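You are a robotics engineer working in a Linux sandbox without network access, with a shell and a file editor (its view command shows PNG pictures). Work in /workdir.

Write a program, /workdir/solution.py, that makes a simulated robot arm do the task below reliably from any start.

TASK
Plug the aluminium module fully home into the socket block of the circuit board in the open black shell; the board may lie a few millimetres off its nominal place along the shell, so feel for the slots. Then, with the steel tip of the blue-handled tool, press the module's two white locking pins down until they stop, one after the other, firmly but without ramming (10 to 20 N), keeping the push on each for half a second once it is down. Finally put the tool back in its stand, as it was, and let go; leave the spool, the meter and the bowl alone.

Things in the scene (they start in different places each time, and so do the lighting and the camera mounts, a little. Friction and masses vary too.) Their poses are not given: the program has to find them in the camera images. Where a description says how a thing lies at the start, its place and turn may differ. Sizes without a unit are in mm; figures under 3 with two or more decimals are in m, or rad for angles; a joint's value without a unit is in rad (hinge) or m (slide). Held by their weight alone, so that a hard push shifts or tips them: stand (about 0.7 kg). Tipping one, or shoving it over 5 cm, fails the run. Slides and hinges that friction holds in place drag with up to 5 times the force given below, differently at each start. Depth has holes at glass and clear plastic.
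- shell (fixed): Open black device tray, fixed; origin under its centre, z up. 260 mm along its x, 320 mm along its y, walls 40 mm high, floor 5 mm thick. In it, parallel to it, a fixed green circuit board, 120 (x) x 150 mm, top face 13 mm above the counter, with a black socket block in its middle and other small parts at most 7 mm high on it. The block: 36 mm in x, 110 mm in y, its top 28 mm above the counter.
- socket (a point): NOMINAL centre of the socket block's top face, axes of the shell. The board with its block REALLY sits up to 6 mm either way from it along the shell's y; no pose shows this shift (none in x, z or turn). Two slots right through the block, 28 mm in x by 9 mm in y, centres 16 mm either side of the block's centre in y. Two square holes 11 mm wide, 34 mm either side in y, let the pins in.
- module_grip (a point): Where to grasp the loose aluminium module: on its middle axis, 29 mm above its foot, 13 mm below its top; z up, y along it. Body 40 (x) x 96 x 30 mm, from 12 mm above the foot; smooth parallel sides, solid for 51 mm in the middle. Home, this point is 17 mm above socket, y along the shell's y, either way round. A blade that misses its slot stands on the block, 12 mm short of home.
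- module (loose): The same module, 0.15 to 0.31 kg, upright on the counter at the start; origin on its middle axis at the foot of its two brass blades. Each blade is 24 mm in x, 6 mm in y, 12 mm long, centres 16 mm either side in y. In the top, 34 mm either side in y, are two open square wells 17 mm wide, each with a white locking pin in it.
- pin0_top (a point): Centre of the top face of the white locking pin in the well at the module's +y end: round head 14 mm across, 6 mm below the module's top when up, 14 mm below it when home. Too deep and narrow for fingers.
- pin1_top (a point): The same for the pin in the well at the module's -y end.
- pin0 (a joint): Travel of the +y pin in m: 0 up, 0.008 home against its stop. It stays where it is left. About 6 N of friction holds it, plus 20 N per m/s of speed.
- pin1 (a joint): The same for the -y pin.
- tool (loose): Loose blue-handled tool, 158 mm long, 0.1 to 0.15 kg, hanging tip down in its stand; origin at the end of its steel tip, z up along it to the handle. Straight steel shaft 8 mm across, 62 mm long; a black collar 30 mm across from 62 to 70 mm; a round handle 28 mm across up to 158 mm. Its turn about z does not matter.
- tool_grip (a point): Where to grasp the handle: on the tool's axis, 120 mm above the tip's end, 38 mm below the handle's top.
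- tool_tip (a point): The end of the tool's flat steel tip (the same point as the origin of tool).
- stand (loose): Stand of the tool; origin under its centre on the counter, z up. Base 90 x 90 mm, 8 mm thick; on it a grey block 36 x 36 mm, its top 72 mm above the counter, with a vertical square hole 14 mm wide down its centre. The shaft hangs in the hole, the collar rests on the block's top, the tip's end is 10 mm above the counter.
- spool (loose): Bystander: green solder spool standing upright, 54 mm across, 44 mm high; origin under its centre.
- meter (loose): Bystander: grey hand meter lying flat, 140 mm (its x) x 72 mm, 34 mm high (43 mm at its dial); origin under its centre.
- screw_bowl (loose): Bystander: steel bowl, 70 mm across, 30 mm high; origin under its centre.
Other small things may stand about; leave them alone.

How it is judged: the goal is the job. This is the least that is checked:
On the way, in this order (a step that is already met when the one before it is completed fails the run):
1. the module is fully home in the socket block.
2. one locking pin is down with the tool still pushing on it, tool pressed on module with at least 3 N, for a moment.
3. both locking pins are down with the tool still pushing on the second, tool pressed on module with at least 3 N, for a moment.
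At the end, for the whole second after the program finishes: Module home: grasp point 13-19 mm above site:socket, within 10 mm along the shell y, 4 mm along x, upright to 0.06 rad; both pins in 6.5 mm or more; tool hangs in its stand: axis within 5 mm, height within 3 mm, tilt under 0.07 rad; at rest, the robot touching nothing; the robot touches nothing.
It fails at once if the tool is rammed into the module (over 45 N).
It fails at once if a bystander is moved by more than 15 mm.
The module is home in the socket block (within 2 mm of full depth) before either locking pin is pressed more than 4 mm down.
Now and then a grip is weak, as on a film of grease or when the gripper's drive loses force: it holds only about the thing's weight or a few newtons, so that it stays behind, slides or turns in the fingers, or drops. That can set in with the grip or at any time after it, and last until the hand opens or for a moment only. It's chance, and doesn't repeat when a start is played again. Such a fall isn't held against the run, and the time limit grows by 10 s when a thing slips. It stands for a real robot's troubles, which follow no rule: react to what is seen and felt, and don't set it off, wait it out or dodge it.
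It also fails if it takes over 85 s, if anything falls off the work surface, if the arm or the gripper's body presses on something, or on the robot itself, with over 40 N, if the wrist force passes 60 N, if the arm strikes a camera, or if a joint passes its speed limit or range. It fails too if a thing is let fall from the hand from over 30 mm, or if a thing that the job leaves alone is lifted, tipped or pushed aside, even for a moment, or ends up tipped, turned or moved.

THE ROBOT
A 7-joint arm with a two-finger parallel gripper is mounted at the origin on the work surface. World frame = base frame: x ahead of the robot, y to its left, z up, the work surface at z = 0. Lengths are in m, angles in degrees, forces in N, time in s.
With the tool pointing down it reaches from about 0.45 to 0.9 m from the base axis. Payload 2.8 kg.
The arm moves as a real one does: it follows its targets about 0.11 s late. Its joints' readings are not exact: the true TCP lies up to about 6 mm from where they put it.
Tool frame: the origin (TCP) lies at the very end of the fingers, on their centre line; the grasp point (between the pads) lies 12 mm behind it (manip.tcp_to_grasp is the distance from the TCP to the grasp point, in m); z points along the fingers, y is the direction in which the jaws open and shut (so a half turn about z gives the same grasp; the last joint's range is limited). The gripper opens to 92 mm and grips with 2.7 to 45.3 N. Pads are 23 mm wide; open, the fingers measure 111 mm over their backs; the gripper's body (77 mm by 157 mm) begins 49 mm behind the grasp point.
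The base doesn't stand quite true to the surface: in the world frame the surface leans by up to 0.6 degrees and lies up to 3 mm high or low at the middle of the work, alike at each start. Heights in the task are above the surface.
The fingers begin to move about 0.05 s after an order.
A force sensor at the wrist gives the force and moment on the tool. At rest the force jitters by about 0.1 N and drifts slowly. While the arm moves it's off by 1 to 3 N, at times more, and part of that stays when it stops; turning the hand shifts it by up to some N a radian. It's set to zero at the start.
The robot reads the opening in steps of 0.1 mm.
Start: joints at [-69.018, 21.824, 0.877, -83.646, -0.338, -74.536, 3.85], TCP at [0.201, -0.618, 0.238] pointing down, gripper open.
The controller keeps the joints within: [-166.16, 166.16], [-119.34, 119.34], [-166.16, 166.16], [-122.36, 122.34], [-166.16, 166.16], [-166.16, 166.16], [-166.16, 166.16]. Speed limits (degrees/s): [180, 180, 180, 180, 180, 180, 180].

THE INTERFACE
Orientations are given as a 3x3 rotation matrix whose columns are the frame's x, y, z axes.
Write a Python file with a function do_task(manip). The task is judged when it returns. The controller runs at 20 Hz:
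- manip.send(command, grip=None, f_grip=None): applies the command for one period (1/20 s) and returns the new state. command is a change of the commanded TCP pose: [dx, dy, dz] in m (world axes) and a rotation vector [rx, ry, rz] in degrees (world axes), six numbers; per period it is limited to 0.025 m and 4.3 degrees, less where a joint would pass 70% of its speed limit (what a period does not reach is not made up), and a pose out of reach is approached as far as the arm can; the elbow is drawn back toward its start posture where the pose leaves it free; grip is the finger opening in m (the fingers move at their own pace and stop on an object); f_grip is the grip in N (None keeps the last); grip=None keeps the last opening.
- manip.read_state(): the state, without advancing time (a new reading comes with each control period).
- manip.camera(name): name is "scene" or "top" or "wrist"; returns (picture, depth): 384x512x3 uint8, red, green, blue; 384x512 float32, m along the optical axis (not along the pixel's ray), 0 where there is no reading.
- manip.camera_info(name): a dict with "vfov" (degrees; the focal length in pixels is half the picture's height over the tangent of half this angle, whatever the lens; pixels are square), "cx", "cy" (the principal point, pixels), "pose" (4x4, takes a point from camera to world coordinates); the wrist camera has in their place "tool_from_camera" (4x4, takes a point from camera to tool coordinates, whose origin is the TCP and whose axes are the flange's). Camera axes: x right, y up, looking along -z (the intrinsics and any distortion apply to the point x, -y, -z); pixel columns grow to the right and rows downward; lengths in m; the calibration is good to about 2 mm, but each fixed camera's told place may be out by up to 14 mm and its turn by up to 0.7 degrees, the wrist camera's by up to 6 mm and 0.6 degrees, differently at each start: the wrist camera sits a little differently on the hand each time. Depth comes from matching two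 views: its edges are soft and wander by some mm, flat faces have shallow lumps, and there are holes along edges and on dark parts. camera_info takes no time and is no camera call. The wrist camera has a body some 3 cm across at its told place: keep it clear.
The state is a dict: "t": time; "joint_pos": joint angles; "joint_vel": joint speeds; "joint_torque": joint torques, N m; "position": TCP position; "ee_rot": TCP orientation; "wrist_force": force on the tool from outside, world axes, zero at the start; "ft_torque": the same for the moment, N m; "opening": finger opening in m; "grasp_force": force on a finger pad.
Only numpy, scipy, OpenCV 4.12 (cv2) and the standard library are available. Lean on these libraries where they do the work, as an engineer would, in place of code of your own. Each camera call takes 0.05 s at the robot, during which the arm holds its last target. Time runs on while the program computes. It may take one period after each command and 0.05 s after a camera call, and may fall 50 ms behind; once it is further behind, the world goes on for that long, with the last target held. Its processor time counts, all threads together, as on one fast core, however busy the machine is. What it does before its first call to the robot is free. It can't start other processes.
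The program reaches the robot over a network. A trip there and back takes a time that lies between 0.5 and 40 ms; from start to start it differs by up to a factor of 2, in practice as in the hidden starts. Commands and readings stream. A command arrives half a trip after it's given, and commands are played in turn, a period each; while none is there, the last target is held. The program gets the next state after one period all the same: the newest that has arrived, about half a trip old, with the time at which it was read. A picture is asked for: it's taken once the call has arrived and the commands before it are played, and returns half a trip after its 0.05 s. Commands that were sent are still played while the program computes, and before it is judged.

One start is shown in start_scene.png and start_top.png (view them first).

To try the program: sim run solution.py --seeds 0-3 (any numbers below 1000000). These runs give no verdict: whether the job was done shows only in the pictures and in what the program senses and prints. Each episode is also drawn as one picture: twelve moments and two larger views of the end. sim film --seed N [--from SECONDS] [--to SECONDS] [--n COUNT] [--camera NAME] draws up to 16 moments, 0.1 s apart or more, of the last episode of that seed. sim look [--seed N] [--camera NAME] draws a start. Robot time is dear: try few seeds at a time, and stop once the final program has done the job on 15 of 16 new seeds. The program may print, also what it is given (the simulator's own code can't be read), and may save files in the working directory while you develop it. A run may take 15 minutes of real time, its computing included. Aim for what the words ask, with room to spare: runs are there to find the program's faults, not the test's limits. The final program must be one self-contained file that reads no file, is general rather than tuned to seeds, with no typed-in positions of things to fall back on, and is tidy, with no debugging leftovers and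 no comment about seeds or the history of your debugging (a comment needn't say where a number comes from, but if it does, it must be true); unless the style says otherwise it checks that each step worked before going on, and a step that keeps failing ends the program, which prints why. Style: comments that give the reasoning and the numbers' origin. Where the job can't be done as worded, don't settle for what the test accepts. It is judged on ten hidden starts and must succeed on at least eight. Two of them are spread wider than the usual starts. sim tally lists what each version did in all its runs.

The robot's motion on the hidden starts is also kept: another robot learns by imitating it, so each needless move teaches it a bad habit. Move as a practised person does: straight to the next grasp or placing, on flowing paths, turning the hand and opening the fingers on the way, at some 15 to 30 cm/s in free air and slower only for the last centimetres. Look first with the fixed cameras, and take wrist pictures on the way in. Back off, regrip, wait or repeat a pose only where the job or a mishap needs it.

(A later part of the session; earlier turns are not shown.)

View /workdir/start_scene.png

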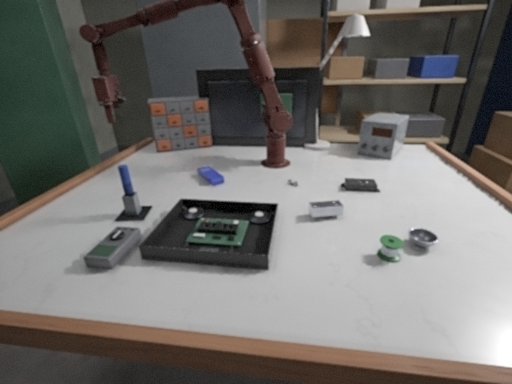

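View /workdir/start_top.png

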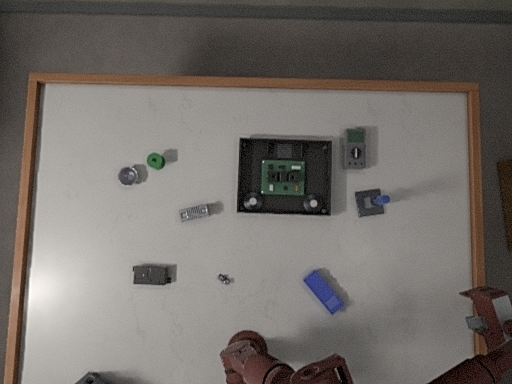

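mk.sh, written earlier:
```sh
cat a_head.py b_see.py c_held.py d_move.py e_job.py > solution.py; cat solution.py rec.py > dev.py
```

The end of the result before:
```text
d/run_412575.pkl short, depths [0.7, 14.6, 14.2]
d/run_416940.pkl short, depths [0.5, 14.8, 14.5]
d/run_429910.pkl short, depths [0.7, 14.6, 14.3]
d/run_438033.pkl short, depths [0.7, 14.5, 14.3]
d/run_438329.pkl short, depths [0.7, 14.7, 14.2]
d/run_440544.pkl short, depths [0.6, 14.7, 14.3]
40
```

```bash
cd /workdir && sh mk.sh && awk 'length>120' solution.py; wc -l solution.py; ls inspect 2>/dev/null; python3 - <<'E'
import ast,re
s=open('solution.py').read()
t=ast.parse(s)
names=[]
for n in ast.walk(t):
    if isinstance(n,(ast.FunctionDef,ast.ClassDef)): names.append(n.name)
for n in t.body:
    if isinstance(n,ast.Assign):
        for x in n.targets:
            for y in ast.walk(x):
                if isinstance(y,ast.Name): names.append(y.id)
    if isinstance(n,(ast.Import,ast.ImportFrom)):
        for a in n.names: names.append(a.asname or a.name)
print([n for n in names if len(re.findall(r'\b'+n+r'\b',s))<2])
E
grep -n -i 'seed\|debug\|print(' solution.py; sim run solution.py --seeds 200-203
```

```text
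1304 solution.py
['do_task']
930:                print(f"{self.arm.state['t']:.1f} s: {why}")
1302:        print("Done: the module is home, both pins are down, the tool is in its stand.")
1304:        print(f"Giving up: {why}")
seed 200: ran (38.89 s)
  peaks (forces smoothed over 0.04 s; joint_speed as a share of its limit): {'wrist_N': 15.96, 'joint_speed': 0.43}
  printed:
    5.7 s: the grip gave way
    10.5 s: the grip gave way
    Done: the module is home, both pins are down, the tool is in its stand.
seed 201: ran (31.07 s)
  peaks (forces smoothed over 0.04 s; joint_speed as a share of its limit): {'wrist_N': 17.11, 'joint_speed': 0.49}
  printed:
    Done: the module is home, both pins are down, the tool is in its stand.
seed 202: ran (29.97 s)
  peaks (forces smoothed over 0.04 s; joint_speed as a share of its limit): {'wrist_N': 16.91, 'joint_speed': 0.29}
  printed:
    Done: the module is home, both pins are down, the tool is in its stand.
seed 203: ran (48.08 s)
  peaks (forces smoothed over 0.04 s; joint_speed as a share of its limit): {'wrist_N': 16.25, 'joint_speed': 0.27}
  printed:
    20.8 s: the tool slides through the fingers
    Done: the module is home, both pins are down, the tool is in its stand.
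seed 200 drawn, picture: /workdir/pics/film_103_200.png
seed 201 drawn, picture: /workdir/pics/film_103_201.png
seed 202 drawn, picture: /workdir/pics/film_103_202.png
seed 203 drawn, picture: /workdir/pics/film_103_203.png
4 run
```

View /workdir/pics/film_103_200.png

View /workdir/pics/film_103_203.png

```bash
cd /workdir && cat d_move.py e_job.py
```

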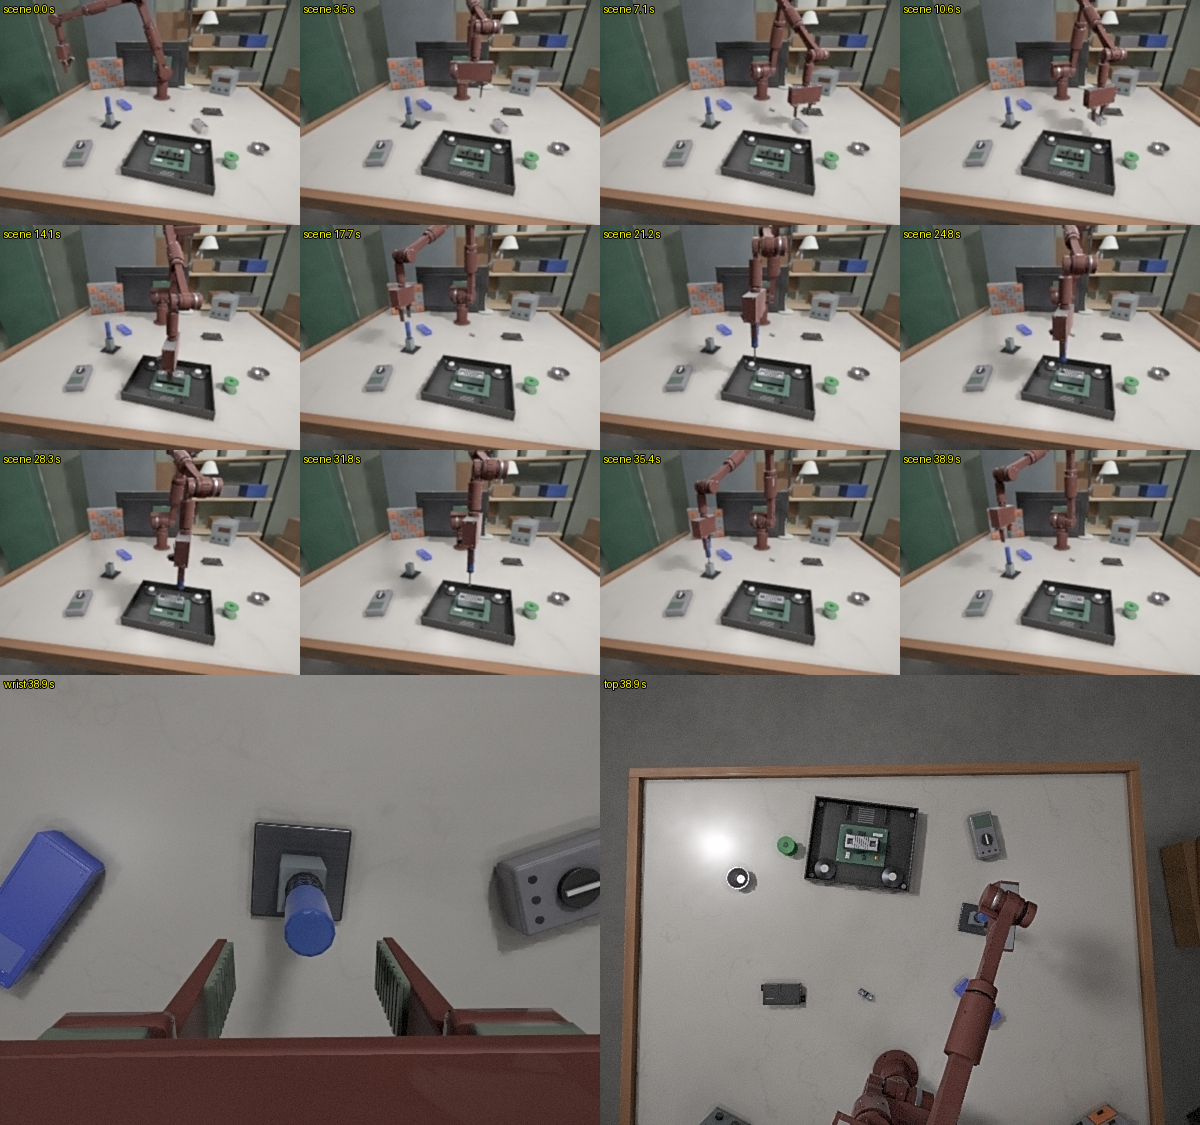

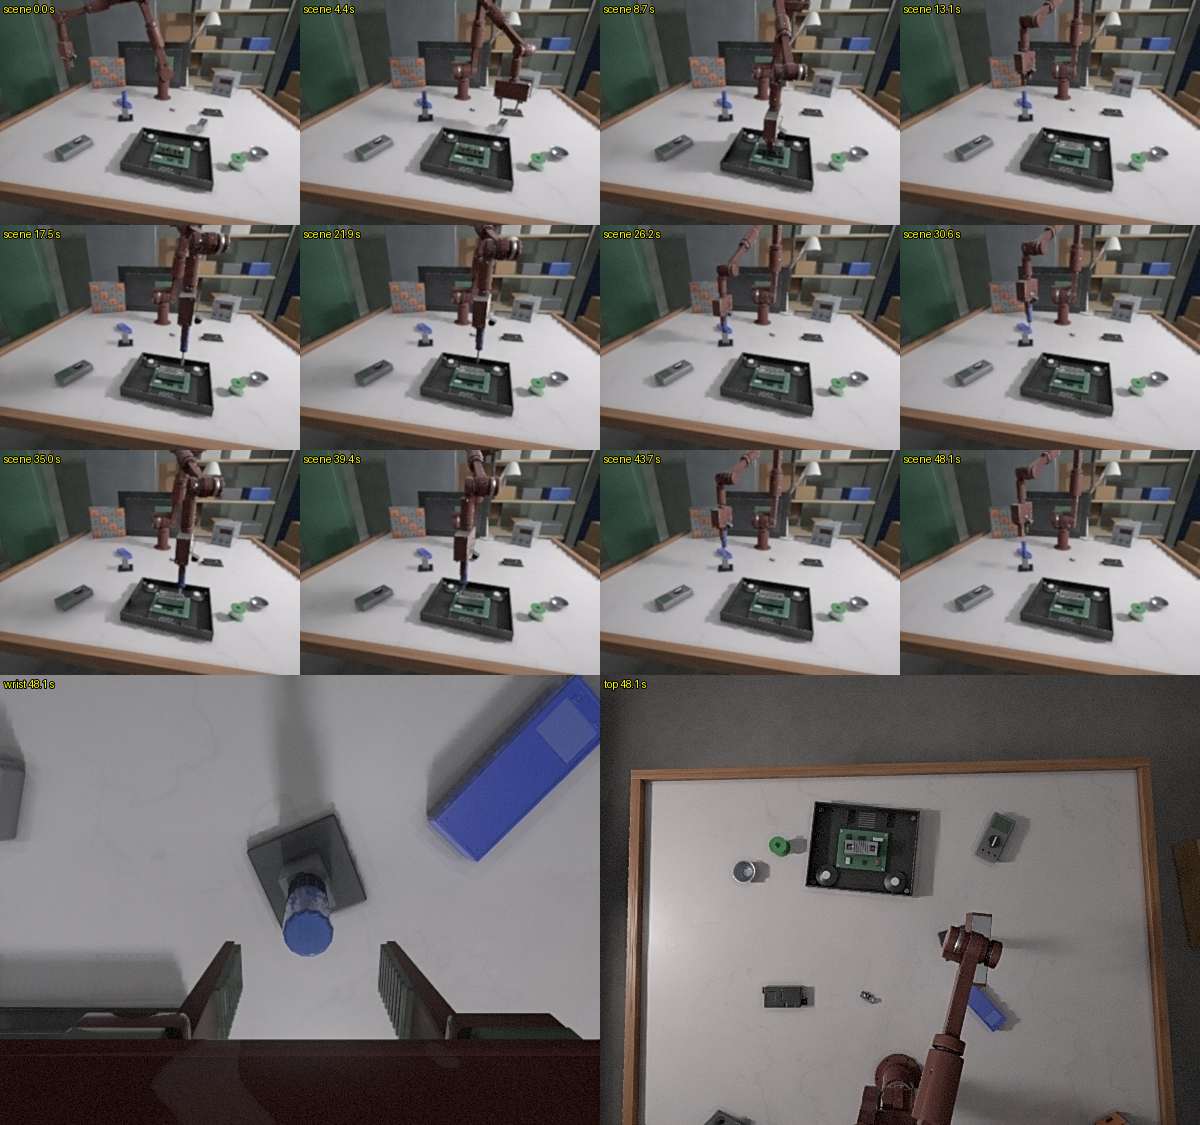

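```text
# ---------------------------------------------------------------- moving

PERIOD = 0.05
LAG = 0.115                      # from a command to its reading, measured
CRUISE = 0.26
TURN_RATE = np.radians(72)       # the controller allows 86 degrees/s
RAMP = 0.45                      # time to top speed; harder starts throw the arm some mm off its line
INNER_REACH = 0.48               # keeps paths clear of the 0.45 m limit
WRIST_RANGE = np.radians(140)    # of the last joint's 166 degrees; the elbow's swing takes the rest
GRIP_FORCE = 45.0
TOUCH_FORCE = 2.0                # above the sensor's error on a slow move
BUMP_FORCE = 26.0                # above any force wanted on a free move, below the 40 N allowed
# Measured, the arm yields 1 mm for 2 to 6 N. With its lag, a touch then overshoots by at most
# 1 N for each mm/s, and the force loop is steady at FORCE_GAIN.
FEEL_SPEED, LANDING_SPEED, PUSH_SPEED = 0.02, 0.012, 0.008
FORCE_GAIN = 0.001               # m/s per N


class Stroke:
    """A move and turn with soft ends. Strokes that overlap in time add up to one flowing curve.

    `way` is a straight shift, or a row of offsets to pass through.
    """

    def __init__(self, way, speed=CRUISE, spin=0.0, tilt=(0.0, 0.0, 0.0)):
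        self.way, self.spin, self.tilt = np.vstack([np.zeros(3), way]), spin, np.array(tilt)
        self.lengths = np.append(0.0, np.cumsum(np.linalg.norm(np.diff(self.way, axis=0), axis=1)))
        flat_out = max(self.lengths[-1] / speed, np.hypot(spin, np.linalg.norm(tilt)) / TURN_RATE)
        self.duration = flat_out + RAMP if flat_out > RAMP else max(2 * np.sqrt(flat_out * RAMP), 2 * PERIOD)
        self.start = 0.0

    def progress(self, time):
        ramp = min(RAMP, self.duration / 2)

        def run(t):
            rising = np.clip(t, 0, ramp)
            return (rising - ramp / np.pi * np.sin(np.pi * rising / ramp)) / 2 + np.maximum(t - ramp, 0)

        t = time - self.start
        return (run(t) - run(t - self.duration + ramp)) / (self.duration - ramp)

    def offset(self, time):
        gone = self.progress(time) * self.lengths[-1]
        return np.stack([np.interp(gone, self.lengths, axis) for axis in self.way.T], axis=-1)

    def turn(self, time):
        s = self.progress(time)
        return (Rotation.from_rotvec(s * self.spin * UP) * Rotation.from_rotvec(s * self.tilt)).as_matrix()


def level_way(start, target):
    """Offsets from `start` to over `target`: straight, but bent round the base as far as needed."""
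    s = np.linspace(0, 1, 41)[1:]
    straight = (start + s[:, None] * (target - start)) * [1, 1, 0]
    reach = flat_distance(start) + s * (flat_distance(target) - flat_distance(start))
    angle = bearing(start) + s * (bearing(target) - bearing(start))
    arc = np.column_stack([reach * np.cos(angle), reach * np.sin(angle), 0 * s])
    least = min(INNER_REACH, flat_distance(start), flat_distance(target)) - 0.005
    ways = (straight + bend * (arc - straight) for bend in np.linspace(0, 1, 11))
    return next(way for way in ways if flat_distance(way).min() >= least) - start * [1, 1, 0]


def hand_yaw(position, rotation):
    """The hand's heading. The last joint is centred where it equals the arm's bearing."""
    return nearest_like(np.arctan2(rotation[0, 1], -rotation[1, 1]), bearing(position), 2 * np.pi)


class Arm:
    """Plays strokes on the robot, in the frame of its own readings, and takes pictures."""

    def __init__(self, manip):
        self.manip = manip
        self.state = manip.read_state()
        self.clock = 0.0         # time played so far; it stands still during a picture
        self.strokes = []
        # Where the unfinished strokes start from. The robot starts out told to point straight down.
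        self.anchor = self.position, pointing_down(hand_yaw(self.position, self.rotation))
        self.sent = self.anchor
        self.trail = deque([(self.state["t"], self.position)], maxlen=14)
        self.turns = deque([0.0], maxlen=7)
        self.drift = np.zeros(3)
        self.grip = None
        self.held_width = None   # the opening on the thing in the hand
        self.forces = deque([self.force], maxlen=8)
        self.tare = self.force
        wrist, top = manip.camera_info("wrist"), manip.camera_info("top")
        self.mount, self.rays = np.array(wrist["tool_from_camera"]), pixel_rays(wrist)
        self.top_pose, self.top_rays = np.array(top["pose"]), pixel_rays(top)

    position = property(lambda self: np.array(self.state["position"]))
    rotation = property(lambda self: np.array(self.state["ee_rot"]))
    force = property(lambda self: np.array(self.state["wrist_force"]))
    opening = property(lambda self: self.state["opening"])
    grip_is_weak = property(lambda self: self.state["grasp_force"] < GRIP_FORCE / 2)
    end = property(lambda self: max([self.clock] + [s.start + s.duration for s in self.strokes]))
    goal = property(lambda self: self.pose_at(self.end)[0])
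    yaw = property(lambda self: hand_yaw(*self.pose_at(self.end)))

    def pose_at(self, time):
        position, rotation = self.anchor
        for stroke in self.strokes:
            position, rotation = position + stroke.offset(time), stroke.turn(time) @ rotation
        return position, rotation

    def nearest_yaw(self, target, yaw=None):
        """The heading at `target` that takes least turning: any, or one along `yaw`, either way round."""
        centre = bearing(target)
        if yaw is None:
            return np.clip(self.yaw, centre - WRIST_RANGE, centre + WRIST_RANGE)
        options = nearest_like(yaw, centre) + np.pi * np.arange(-1, 2)
        options = options[np.abs(options - centre) <= WRIST_RANGE]
        return options[np.argmin(np.abs(options - self.yaw))]

    # ---- playing

    def step(self, nudge=(0, 0, 0), free=True):
        """One period. `free` says that the hand is not meant to be bearing on anything."""
        self.clock += PERIOD
        self.anchor = self.anchor[0] + nudge, self.anchor[1]
        position, rotation = self.pose_at(self.clock)
        if self.clock >= self.end:
            self.anchor, self.strokes = (position, rotation), []
        aim = position - self.drift
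        turn = Rotation.from_matrix(rotation @ self.sent[1].T).as_rotvec(degrees=True)
        self.state = self.manip.send(np.append(aim - self.sent[0], turn), grip=self.grip, f_grip=GRIP_FORCE)
        self.trail.extend([(self.state["t"] - PERIOD, self.sent[0]), (self.state["t"], aim)])
        self.turns.append(np.linalg.norm(turn))
        self.forces.append(self.force)
        self.sent = aim, rotation
        if free and np.linalg.norm(self.force) > BUMP_FORCE:
            self.anchor, self.strokes = (self.position, rotation), []
            self.step(free=False)
            raise Mishap("the hand bumped into something")
        if free and np.linalg.norm(self.force) < 6.0:  # more than a load's weight: still in contact
            self.learn_drift()
        if self.held_width and self.opening < self.held_width - 0.004:
            self.held_width, self.grip = None, self.held_width + 0.026  # or the fingers may land on it
            raise Mishap("it slipped out of the fingers")

    def learn_drift(self):
        """Track the offset between commands and readings, which wanders by a few mm, to take it out.

        That is done mostly while the hand is slow, where an inexact LAG does not matter.
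        """
        times, aims = map(np.array, zip(*self.trail))
        times = np.maximum.accumulate(times)
        due = np.array([np.interp(self.state["t"] - LAG, times, aims[:, i]) for i in range(3)])
        speed = np.linalg.norm(aims[-1] - aims[0]) / max(times[-1] - times[0], PERIOD)
        self.drift += 0.25 / (1 + (speed / 0.05) ** 2) * (self.position - due - self.drift)
        # A turn that a joint limit has cut short is made up once the hand has stopped turning.
        missing = Rotation.from_matrix(self.rotation @ self.sent[1].T).as_rotvec()
        if sum(self.turns) < 0.2 and np.linalg.norm(missing) > 0.025:
            share = min(1.0, 0.05 / np.linalg.norm(missing))
            self.sent = self.sent[0], Rotation.from_rotvec(share * missing).as_matrix() @ self.sent[1]

    def play(self, short_by=0.0, carrying=False):
        """Play the strokes, up to `short_by` before their end."""
        until = self.end - short_by
        while self.clock < until - 1e-6:
            was_firm = not self.grip_is_weak
            self.step()
            if carrying and was_firm and self.grip_is_weak and self.opening > self.held_width - 0.001:
                raise Mishap("the grip gave way")

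    def halt(self):
        """Drop the planned strokes and come to rest, going no lower."""
        position, rotation = self.pose_at(self.clock)
        last_shift = position - self.pose_at(self.clock - PERIOD)[0]
        last_shift[2] = max(last_shift[2], 0.0)
        self.anchor, self.strokes = (position, rotation), []
        for share in (0.7, 0.4, 0.15, 0, 0, 0):
            self.step(share * last_shift, free=False)

    # ---- planning

    def add(self, stroke, delay=0.0):
        stroke.start = self.clock + delay
        self.strokes.append(stroke)

    def turn_to(self, position, rotation):
        """Spin and tilt from the present goal, the way round that the last joint allows."""
        spin = hand_yaw(position, rotation) - self.yaw
        tilt = Rotation.from_rotvec(-spin * UP) * Rotation.from_matrix(rotation @ self.pose_at(self.end)[1].T)
        return spin, tilt.as_rotvec()

    def move(self, position, rotation=None, speed=CRUISE):
        turn = () if rotation is None else self.turn_to(position, rotation)
        self.add(Stroke(position - self.goal, speed, *turn))

    def rise_to(self, height):
        self.move(np.append(self.goal[:2], max(height, self.goal[2])), speed=0.17)
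        self.play()

    def travel(self, target, rotation, floor, slack, lift_speed=0.17):
        """Plan up, across and down as one curve, and return the time left when the crossing starts.

        Further than `slack` from both ends the TCP stays above floor(path).
        """
        start = self.goal
        across = Stroke(level_way(start, target), CRUISE, *self.turn_to(target, rotation))
        times = np.linspace(0, across.duration, 60)
        path = start + across.offset(times)
        under_way = np.minimum(flat_distance(path, start), flat_distance(path, target)) > slack
        need = np.where(under_way, floor(path), -1.0)
        top = max(start[2], target[2], need.max())
        rise, sink = Stroke((top - start[2]) * UP, lift_speed), Stroke((target[2] - top) * UP, 0.14)
        wait = next(d for d in count(0, PERIOD)
                    if np.all(start[2] + rise.offset(times + d)[:, 2] >= need - 0.001))
        late = next(d for d in count(max(0.0, across.duration + 0.1 - sink.duration), PERIOD)
                    if np.all(top + sink.offset(times - d)[:, 2] >= need - 0.001))
        self.add(rise)
        self.add(across, wait)
        self.add(sink, wait + late)
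        return self.end - across.start

    # ---- gripping and feeling

    def close_on(self, width):
        """Grip, and check that the fingers have stopped on something of that width."""
        self.grip = width - 0.015
        for tick in range(24):
            last = self.opening
            self.step(free=False)
            if tick > 2 and abs(self.opening - last) < 0.0003:
                break
        if abs(self.opening - width) > 0.004:
            raise Mishap("the fingers did not close on the right width")
        self.held_width = self.opening

    def let_go(self, opening):
        """Open, while taking back what the arm has been sprung by its push."""
        self.held_width, self.grip = None, opening
        self.add(Stroke(max(0.0, self.position[2] - self.goal[2]) * UP, 0.05))
        for _ in range(12):
            self.step(free=False)
            if self.opening > opening - 0.008:
                break

    def zero_force(self):
        """The sensor's offset wanders by some N, so it is taken anew just before each contact."""
        self.tare = np.median(self.forces, axis=0)

    def push_step(self, force, speed=FEEL_SPEED, slide=None):
        """One period of pushing down with `force`, sliding as told or else yielding sideways."""
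        load = self.force - self.tare
        if load[2] > TOUCH_FORCE:
            speed = np.clip(FORCE_GAIN * (force - load[2]), -FEEL_SPEED, PUSH_SPEED)
        touching = np.linalg.norm(load) > TOUCH_FORCE
        free = slide is None and not touching
        if free:
            self.tare = self.tare + 0.15 * load
        if slide is None:
            slide = FORCE_GAIN * touching * load * [1, 1, 0]
        self.step((slide - speed * UP) * PERIOD, free)
        return self.force[2] - self.tare[2]

    def push(self, force, lowest, mouth=np.inf):
        """Go down until something bears `force` (True), or the TCP gets to `lowest` (False).

        Just above the TCP height `mouth`, where a narrow opening begins, the hand eases off
        for as long as it is not in line.
        """
        heights = deque(maxlen=5)
        for _ in range(200):
            astray = 0 < self.position[2] - mouth < 0.006 and flat_distance(self.position, self.goal) > 0.0008
            speed = LANDING_SPEED if self.position[2] < lowest + 0.007 else FEEL_SPEED
            load = self.push_step(force, FEEL_SPEED / 5 if astray else speed)
            heights.append(self.position[2])
            if heights[-1] < lowest:
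                break
            if load > max(force - 2.0, TOUCH_FORCE) and len(heights) == 5 and heights[0] - heights[-1] < 0.0003:
                return True
        return False

    def feel_around(self, offsets):
        """Slide through the offsets under a light push; True as soon as the held thing drops in."""
        start, level = self.goal, self.position[2]
        for offset in offsets:
            while flat_distance(self.goal, start + offset) > 0.0005:
                self.push_step(3.5, PUSH_SPEED, 0.012 * unit((start + offset - self.goal) * [1, 1, 0]))
                if self.position[2] < level - 0.0025:
                    self.move(np.append(self.position[:2], self.goal[2]))
                    return True
        return False

    # ---- cameras

    def calibrate(self):
        self.mount = calibrated_mount(View(*self.manip.camera("wrist"), self.rays, self.mount), self.mount)

    def survey(self):
        picture, depth = self.manip.camera("top")
        return Survey(View(picture, cv2.medianBlur(depth, 3), self.top_rays, self.top_pose))

    def look(self):
        """A wrist view in world coordinates, and the hand's frame when it was taken."""
        before = self.manip.read_state()
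        picture, depth = self.manip.camera("wrist")
        after = self.manip.read_state()
        # The picture is taken one period before the reading that comes back with it.
        s = np.clip(1 - PERIOD / max(after["t"] - before["t"], 1e-3), 0, 1)
< truncated lines 302-439 >
... product((0.0, 0.008), (MODULE_OPENING, 0.054, 0.047), (0.0, 0.012, -0.012)):
            position = grasp + rotation @ [shift, 0.0, -raised]
            if hits(points, position, rotation, opening) < 12:
                return position, opening, raised
        raise Mishap("there is no room for the fingers beside the module")

    def carry_module(self):
        arm = self.arm
        over = np.append(self.board.centre[:2], CLEAR_HEIGHT)
        position, rotation = hand_pose(self.held, arm.nearest_yaw(over, self.board.yaw), over)
        arm.travel(position, rotation, self.floor(position[2], position[2] - over[2]), 0.008)
        arm.play(LOOK_AHEAD, carrying=True)

    def see_module(self):
        """Measure the module in the hand; returns the view and where its foot is."""
        view, hand = self.arm.look()
        self.held = required(held_module(view.in_frame(hand)), "the module in the hand")
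        return view, apply(hand, self.held.foot)

    def seat_module(self):
        arm, gap = self.arm, 0.006
        # The first picture brings the blades over the slots, the second takes out what is left.
        for short_by in (0.15, 0.1):
            self.board = required(find_board(self.see_module()[0], self.board), "the board")
            block = self.board.centre + BLOCK_HEIGHT * UP
            arm.move(*hand_pose(self.held, nearest_like(self.board.yaw, arm.yaw), block + gap * UP), speed=0.07)
            arm.play(short_by)
        arm.zero_force()
        mouth = arm.goal[2] - gap
        borne = arm.push(SEAT_FORCE, mouth - BLADE_LENGTH - 0.003, mouth=mouth)
        short = self.short_of_home()
        if borne and short > HOME_WITHIN:
            # The blades stand on the block. Sweep along it (in mm), then also 3 mm to either side.
            along, lowest = heading(self.board.yaw), arm.position[2] - short - 0.003
            sweeps = [(3, 0), (-3, 0), (7, 0), (-7, 0), (-7, 3), (7, 3), (7, -3), (-7, -3)]
            if arm.feel_around([(a * along + b * np.cross(UP, along)) / 1000 for a, b in sweeps]):
                arm.push(SEAT_FORCE, lowest)
            short = self.short_of_home()
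        arm.let_go(MODULE_OPENING)
        if short > HOME_WITHIN:
            raise Mishap("the module is not fully home")

    def short_of_home(self):
        """How much deeper the module has to go, seen against the board. Notes where it stands."""
        view, foot = self.see_module()
        self.module = Face(foot + MODULE_HEIGHT * UP, self.board.yaw)
        board = find_board(view, self.board) or self.board
        return foot[2] - (board.centre[2] + BLOCK_HEIGHT - BLADE_LENGTH)

    def recover_module(self):
        """Go on with a module that is still held, unless it can be set back for a better grip."""
        arm = self.arm
        if arm.held_width:
            before = self.held
            _, foot = self.see_module()
            poor = arm.grip_is_weak or np.linalg.norm(self.held.foot - before.foot) > 0.008
            if not poor or flat_distance(foot, self.module.centre) > 0.015 or lean_of(self.module.normal) > 0.05:
                return
            drop = foot[2] - (self.module.centre[2] - MODULE_HEIGHT)
            arm.move(arm.goal - max(0.0, drop - 0.002) * UP, speed=0.1)
            arm.play()
            arm.let_go(MODULE_OPENING)
        # A module on its side cannot be set up with one grip: it is longer than the jaws open.
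        self.module = required(self.search(find_fallen_module, Survey.module), "the module with its top up")

    # ---- the tool

    def lock_pins(self):
        arm = self.arm
        if self.pins_up:
            if not arm.held_width:
                self.pick_tool()
            self.carry_tool()
            self.press_pins()
        if arm.held_width:
            self.return_tool()
        self.look_at_tool(0.0)
        if abs(self.tool_top[2] - self.hole[2] - (TOOL_TOP - STAND_HEIGHT)) > 0.003:
            raise Mishap("the tool does not hang fully in its stand")

    def look_at_tool(self, short_by):
        arm = self.arm
        over = self.tool_top + 0.035 * UP
        arm.travel(over, pointing_down(arm.nearest_yaw(over)), self.floor(CLEAR_HEIGHT + 0.015), 0.005)
        arm.play(short_by)
        self.tool_top = required(find_tool_top(arm.look()[0], self.tool_top), "the tool in its stand")

    def pick_tool(self):
        arm = self.arm
        self.look_at_tool(LOOK_AHEAD)
        self.hole = self.tool_top - (TOOL_TOP - STAND_HEIGHT) * UP
        arm.grip = TOOL_OPENING
        arm.move(self.tool_top - (TOOL_GRIP_DEPTH + self.pad_depth) * UP, speed=0.12)
        arm.play()
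        arm.close_on(2 * HANDLE_RADIUS)
        self.held = self.as_gripped = Part((TOOL_GRIP_DEPTH + self.pad_depth - TOOL_LENGTH) * UP, UP)
        self.regrip = False

    def see_tool(self):
        """Measure the tool in the hand; returns the view and where its tip is."""
        view, hand = self.arm.look()
        self.held = required(held_tool(view.in_frame(hand), self.held.axis), "the tool in the hand")
        return view, apply(hand, self.held.foot)

    def see_stand(self):
        """Measure the tool in the hand and, if it is in view, the stand's hole."""
        hole = find_stand(self.see_tool()[0], self.hole)
        if hole is not None:
            self.hole = hole
        return hole is not None

    def poorly_held(self):
        return self.arm.grip_is_weak or np.linalg.norm(self.held.foot - self.as_gripped.foot) > TIP_SLIP

    def check_grip(self):
        if self.poorly_held():
            self.regrip = True
            raise Mishap("the tool is not held well enough to press with")

    def well(self, side):
        return self.module.centre + side * WELL_OFFSET * heading(self.module.yaw)

    def carry_tip(self, target, yaw, tip_floor, slack, lift_speed):
        position, rotation = hand_pose(self.held, yaw, target)
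        return self.arm.travel(position, rotation, lambda path: tip_floor(path) + position[2] - target[2],
                               slack, lift_speed)

    def carry_tool(self):
        arm = self.arm
        yaw = arm.nearest_yaw(self.module.centre, self.module.yaw)
        # The pin away from the camera comes first: over it the tool leaves the whole module in view.
        self.pins_up.sort(key=lambda side: side * np.cos(self.module.yaw - yaw))
        crossing = self.carry_tip(self.well(self.pins_up[0]) + TIP_HOVER * UP, yaw,
                                  lambda path: self.hole[2] + TIP_CLEARANCE, 0.001, 0.16)
        # A tool that had slid on the lift would drag the stand along, so look before moving off.
        arm.play(crossing, carrying=True)
        self.see_stand()
        self.check_grip()
        arm.play(LOOK_AHEAD, carrying=True)
        view, _ = self.see_tool()
        self.check_grip()
        self.module = find_module(view, self.module) or self.module

    def press_pins(self):
        arm = self.arm
        arm.move(*hand_pose(self.held, arm.yaw, self.well(self.pins_up[0])), speed=0.07)
        while True:
            self.press_pin()
            self.pins_up.pop(0)
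            if not self.pins_up:
                return
            self.check_grip()
            self.carry_tip(self.well(self.pins_up[0]), arm.yaw, lambda path: self.module.centre[2] + 0.009,
                           0.002, 0.1)

    def press_pin(self):
        """Push until the tip stalls, see from its depth in the well that the pin is home, and hold."""
        arm = self.arm
        home = arm.goal[2] - PIN_HOME
        arm.play(0.1)
        arm.zero_force()
        for force in PRESS_FORCES:
            if not arm.push(force, home - 0.005):
                self.regrip = True
                raise Mishap("the tool slides through the fingers")
            view, tip = self.see_tool()
            rim = view.around(self.module.centre, 0.05) & (np.abs(view.z - self.module.centre[2]) < 0.003)
            depth = (np.median(view.z[rim]) if rim.sum() > 100 else self.module.centre[2]) - tip[2]
            if depth < PIN_UP / 2:
                raise Mishap("the tip missed the well")
            if depth > PIN_HOME - 0.0015:
                if min(arm.push_step(HOLD_FORCE) for _ in range(round(HOLD_TIME / PERIOD))) > 10.0:
                    return
                self.regrip = True
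                raise Mishap("the push on the pin gave way")
        raise Mishap("a pin will not go down")

    def return_tool(self):
        arm, gap = self.arm, 0.004
        yaw = self.leaning_yaw() if lean_of(self.held.axis) > 0.3 else arm.nearest_yaw(self.hole)
        over = self.hole + TIP_HOVER * UP
        self.carry_tip(over, yaw, lambda path: np.where(flat_distance(path, over) < 0.1, over[2],
                                                        self.module.centre[2] + 0.012), 0.002, 0.12)
        arm.play(LOOK_AHEAD, carrying=True)
        for last_look in (False, True):
            seen = self.see_stand()
            position, rotation = hand_pose(self.held, yaw, self.hole + gap * UP)
            if last_look or (seen and flat_distance(position, arm.goal) < 0.01):
                break
            # Too far off to come in on a slant, or too high for a leaning hand to see the stand.
            arm.move(position + 0.008 * UP, rotation, speed=0.07)
            arm.play()
        arm.move(position, rotation, speed=0.07)
        arm.play(0.15)
        arm.zero_force()
        mouth = position[2] - gap
        if arm.push(3.0, mouth - 0.002, mouth=mouth):
            # The tip stands on the block: spiral outwards, 4.4 mm a turn for the hole's 6 mm of play.
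            spiral = [0.0007 * turn * heading(turn) for turn in np.arange(3, 14, 0.7)]
            if not arm.feel_around(spiral):
                raise Mishap("the tip does not find the stand's hole")
        self.hang_tool(mouth - SHAFT_LENGTH)

    def leaning_yaw(self):
        """A leaning hand keeps the wrist within reach across the arm's bearing; take the clearer side."""
        def cost(yaw):
            tip = (STAND_HEIGHT - SHAFT_LENGTH) * UP
            return hits(self.round_stand, *hand_pose(self.held, yaw, tip), TOOL_OPENING) + abs(yaw - self.arm.yaw)
        return min(bearing(self.hole) + np.radians([-90, 90]), key=cost)

    def hang_tool(self, home):
        """With the tip in the hole, go down until the collar rests, near TCP height `home`, and let go."""
        arm = self.arm
        arm.move(np.append(arm.goal[:2], min(arm.goal[2], home + 0.003)), speed=0.1)
        arm.play(0.1)
        arm.zero_force()
        arm.push(3.0, home - 0.003)
        arm.let_go(TOOL_OPENING)
        self.tool_top = self.hole + (TOOL_TOP - STAND_HEIGHT) * UP
        if lean_of(self.held.axis) > 0.1:
            arm.move(arm.goal - 0.06 * arm.rotation[:, 2], speed=0.12)
            arm.play()

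    def recover_tool(self):
        """Go on with a tool that is still held well; otherwise get it back into its stand."""
        arm = self.arm
        if not arm.held_width:
            return self.fetch_tool()
        _, tip = self.see_tool()
        self.regrip |= self.poorly_held()
        if self.regrip and flat_distance(tip, self.hole) < 0.005 and tip[2] < self.hole[2]:
            self.hang_tool(arm.position[2] - (tip[2] - self.hole[2] + SHAFT_LENGTH))
        elif self.regrip:
            self.return_tool()

    def fetch_tool(self):
        """Find the tool. If it has fallen, take it with a leaning hand and hang it in its stand."""
        arm = self.arm
        arm.grip = TOOL_OPENING
        arm.rise_to(TOOL_TOP + 0.04)
        if find_tool_top(arm.look()[0], self.tool_top) is not None:
            return
        tool = required(self.search(find_fallen_tool, Survey.lying_handle), "the tool")
        if flat_distance(tool.foot, self.tool_top) < 0.015 and lean_of(tool.axis) < 0.15:
            return
        # Plan from straight above, then look again on the line of approach: leaning changes
        # the joints' errors.
        over = np.append((tool.foot + 0.09 * tool.axis)[:2], 0.19)
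        arm.travel(over, pointing_down(self.fallen_grasp_yaw(tool)), self.floor(over[2]), 0.01)
        arm.play()
        view, _ = arm.look()
        tool = find_fallen_tool(view) or tool
        position, rotation, arm.grip = self.fallen_grasp(tool, obstacles(view, over))
        arm.move(position - 0.06 * rotation[:, 2], rotation, speed=0.15)
        arm.play()
        seen = find_fallen_tool(arm.look()[0])
        if seen and seen.axis @ tool.axis > 0.95:
            shift = seen.foot - tool.foot + 0.11 * (seen.axis - tool.axis)  # of the handle's middle
            position = position + shift - (shift @ tool.axis) * tool.axis
        arm.move(position - 0.03 * rotation[:, 2], speed=0.1)
        arm.play(0.15)
        arm.move(position, speed=0.04)
        arm.play()
        arm.close_on(2 * HANDLE_RADIUS)
        hand = flipped(rotation)
        self.held = Part(hand.T @ (tool.foot - position), hand.T @ tool.axis)
        self.regrip = True
        arm.rise_to(0.22)
        self.see_tool()
        self.return_tool()

    @staticmethod
    def fallen_grasp_yaw(tool):
        """Jaws across the handle, the camera on the tip's side."""
        centre = bearing(tool.foot + 0.12 * tool.axis)
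        reach = np.radians(158)
        return np.clip(nearest_like(bearing(-tool.axis), centre, 2 * np.pi), centre - reach, centre + reach)

    def fallen_grasp(self, tool, points):
        """The clearest grasp of a fallen tool: TCP position, rotation and opening.

        The more the fingers point towards the tip now, the less the hand must lean at the stand.
        """
        points = points[np.linalg.norm(np.cross(points - tool.foot, tool.axis), axis=1) > HANDLE_RADIUS + 0.003]
        yaw, grasps = self.fallen_grasp_yaw(tool), []
        for pitch, along, opening in product(np.radians([40, 30, 20, 10]), (0.10, 0.115, 0.13), (0.054, 0.042)):
            rotation = Rotation.from_rotvec(min(pitch, lean_of(tool.axis)) * heading(yaw - np.pi / 2))
            rotation = rotation.as_matrix() @ pointing_down(yaw)
            position = tool.foot + along * tool.axis + 0.004 * rotation[:, 2]  # pads clear of the ground
            wrist_reach = flat_distance(position - 0.27 * rotation[:, 2])  # the wrist is roughly this far back
            camera_at_stand = (position + rotation @ self.arm.mount[:3, 3] - tool.foot) @ tool.axis
            cost = (hits(points, position, rotation, opening)
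                    + 2000 * max(0.0, 0.45 - wrist_reach, wrist_reach - 0.88)
                    + 2000 * max(0.0, CLEAR_HEIGHT - camera_at_stand)
                    + 0.3 * len(grasps))  # among equals, the earlier one
            grasps.append((cost, position, rotation, opening))
        return min(grasps, key=lambda grasp: grasp[0])[1:]


def do_task(manip):
    try:
        Job(manip).run()
        print("Done: the module is home, both pins are down, the tool is in its stand.")
    except Mishap as why:
        print(f"Giving up: {why}")
```

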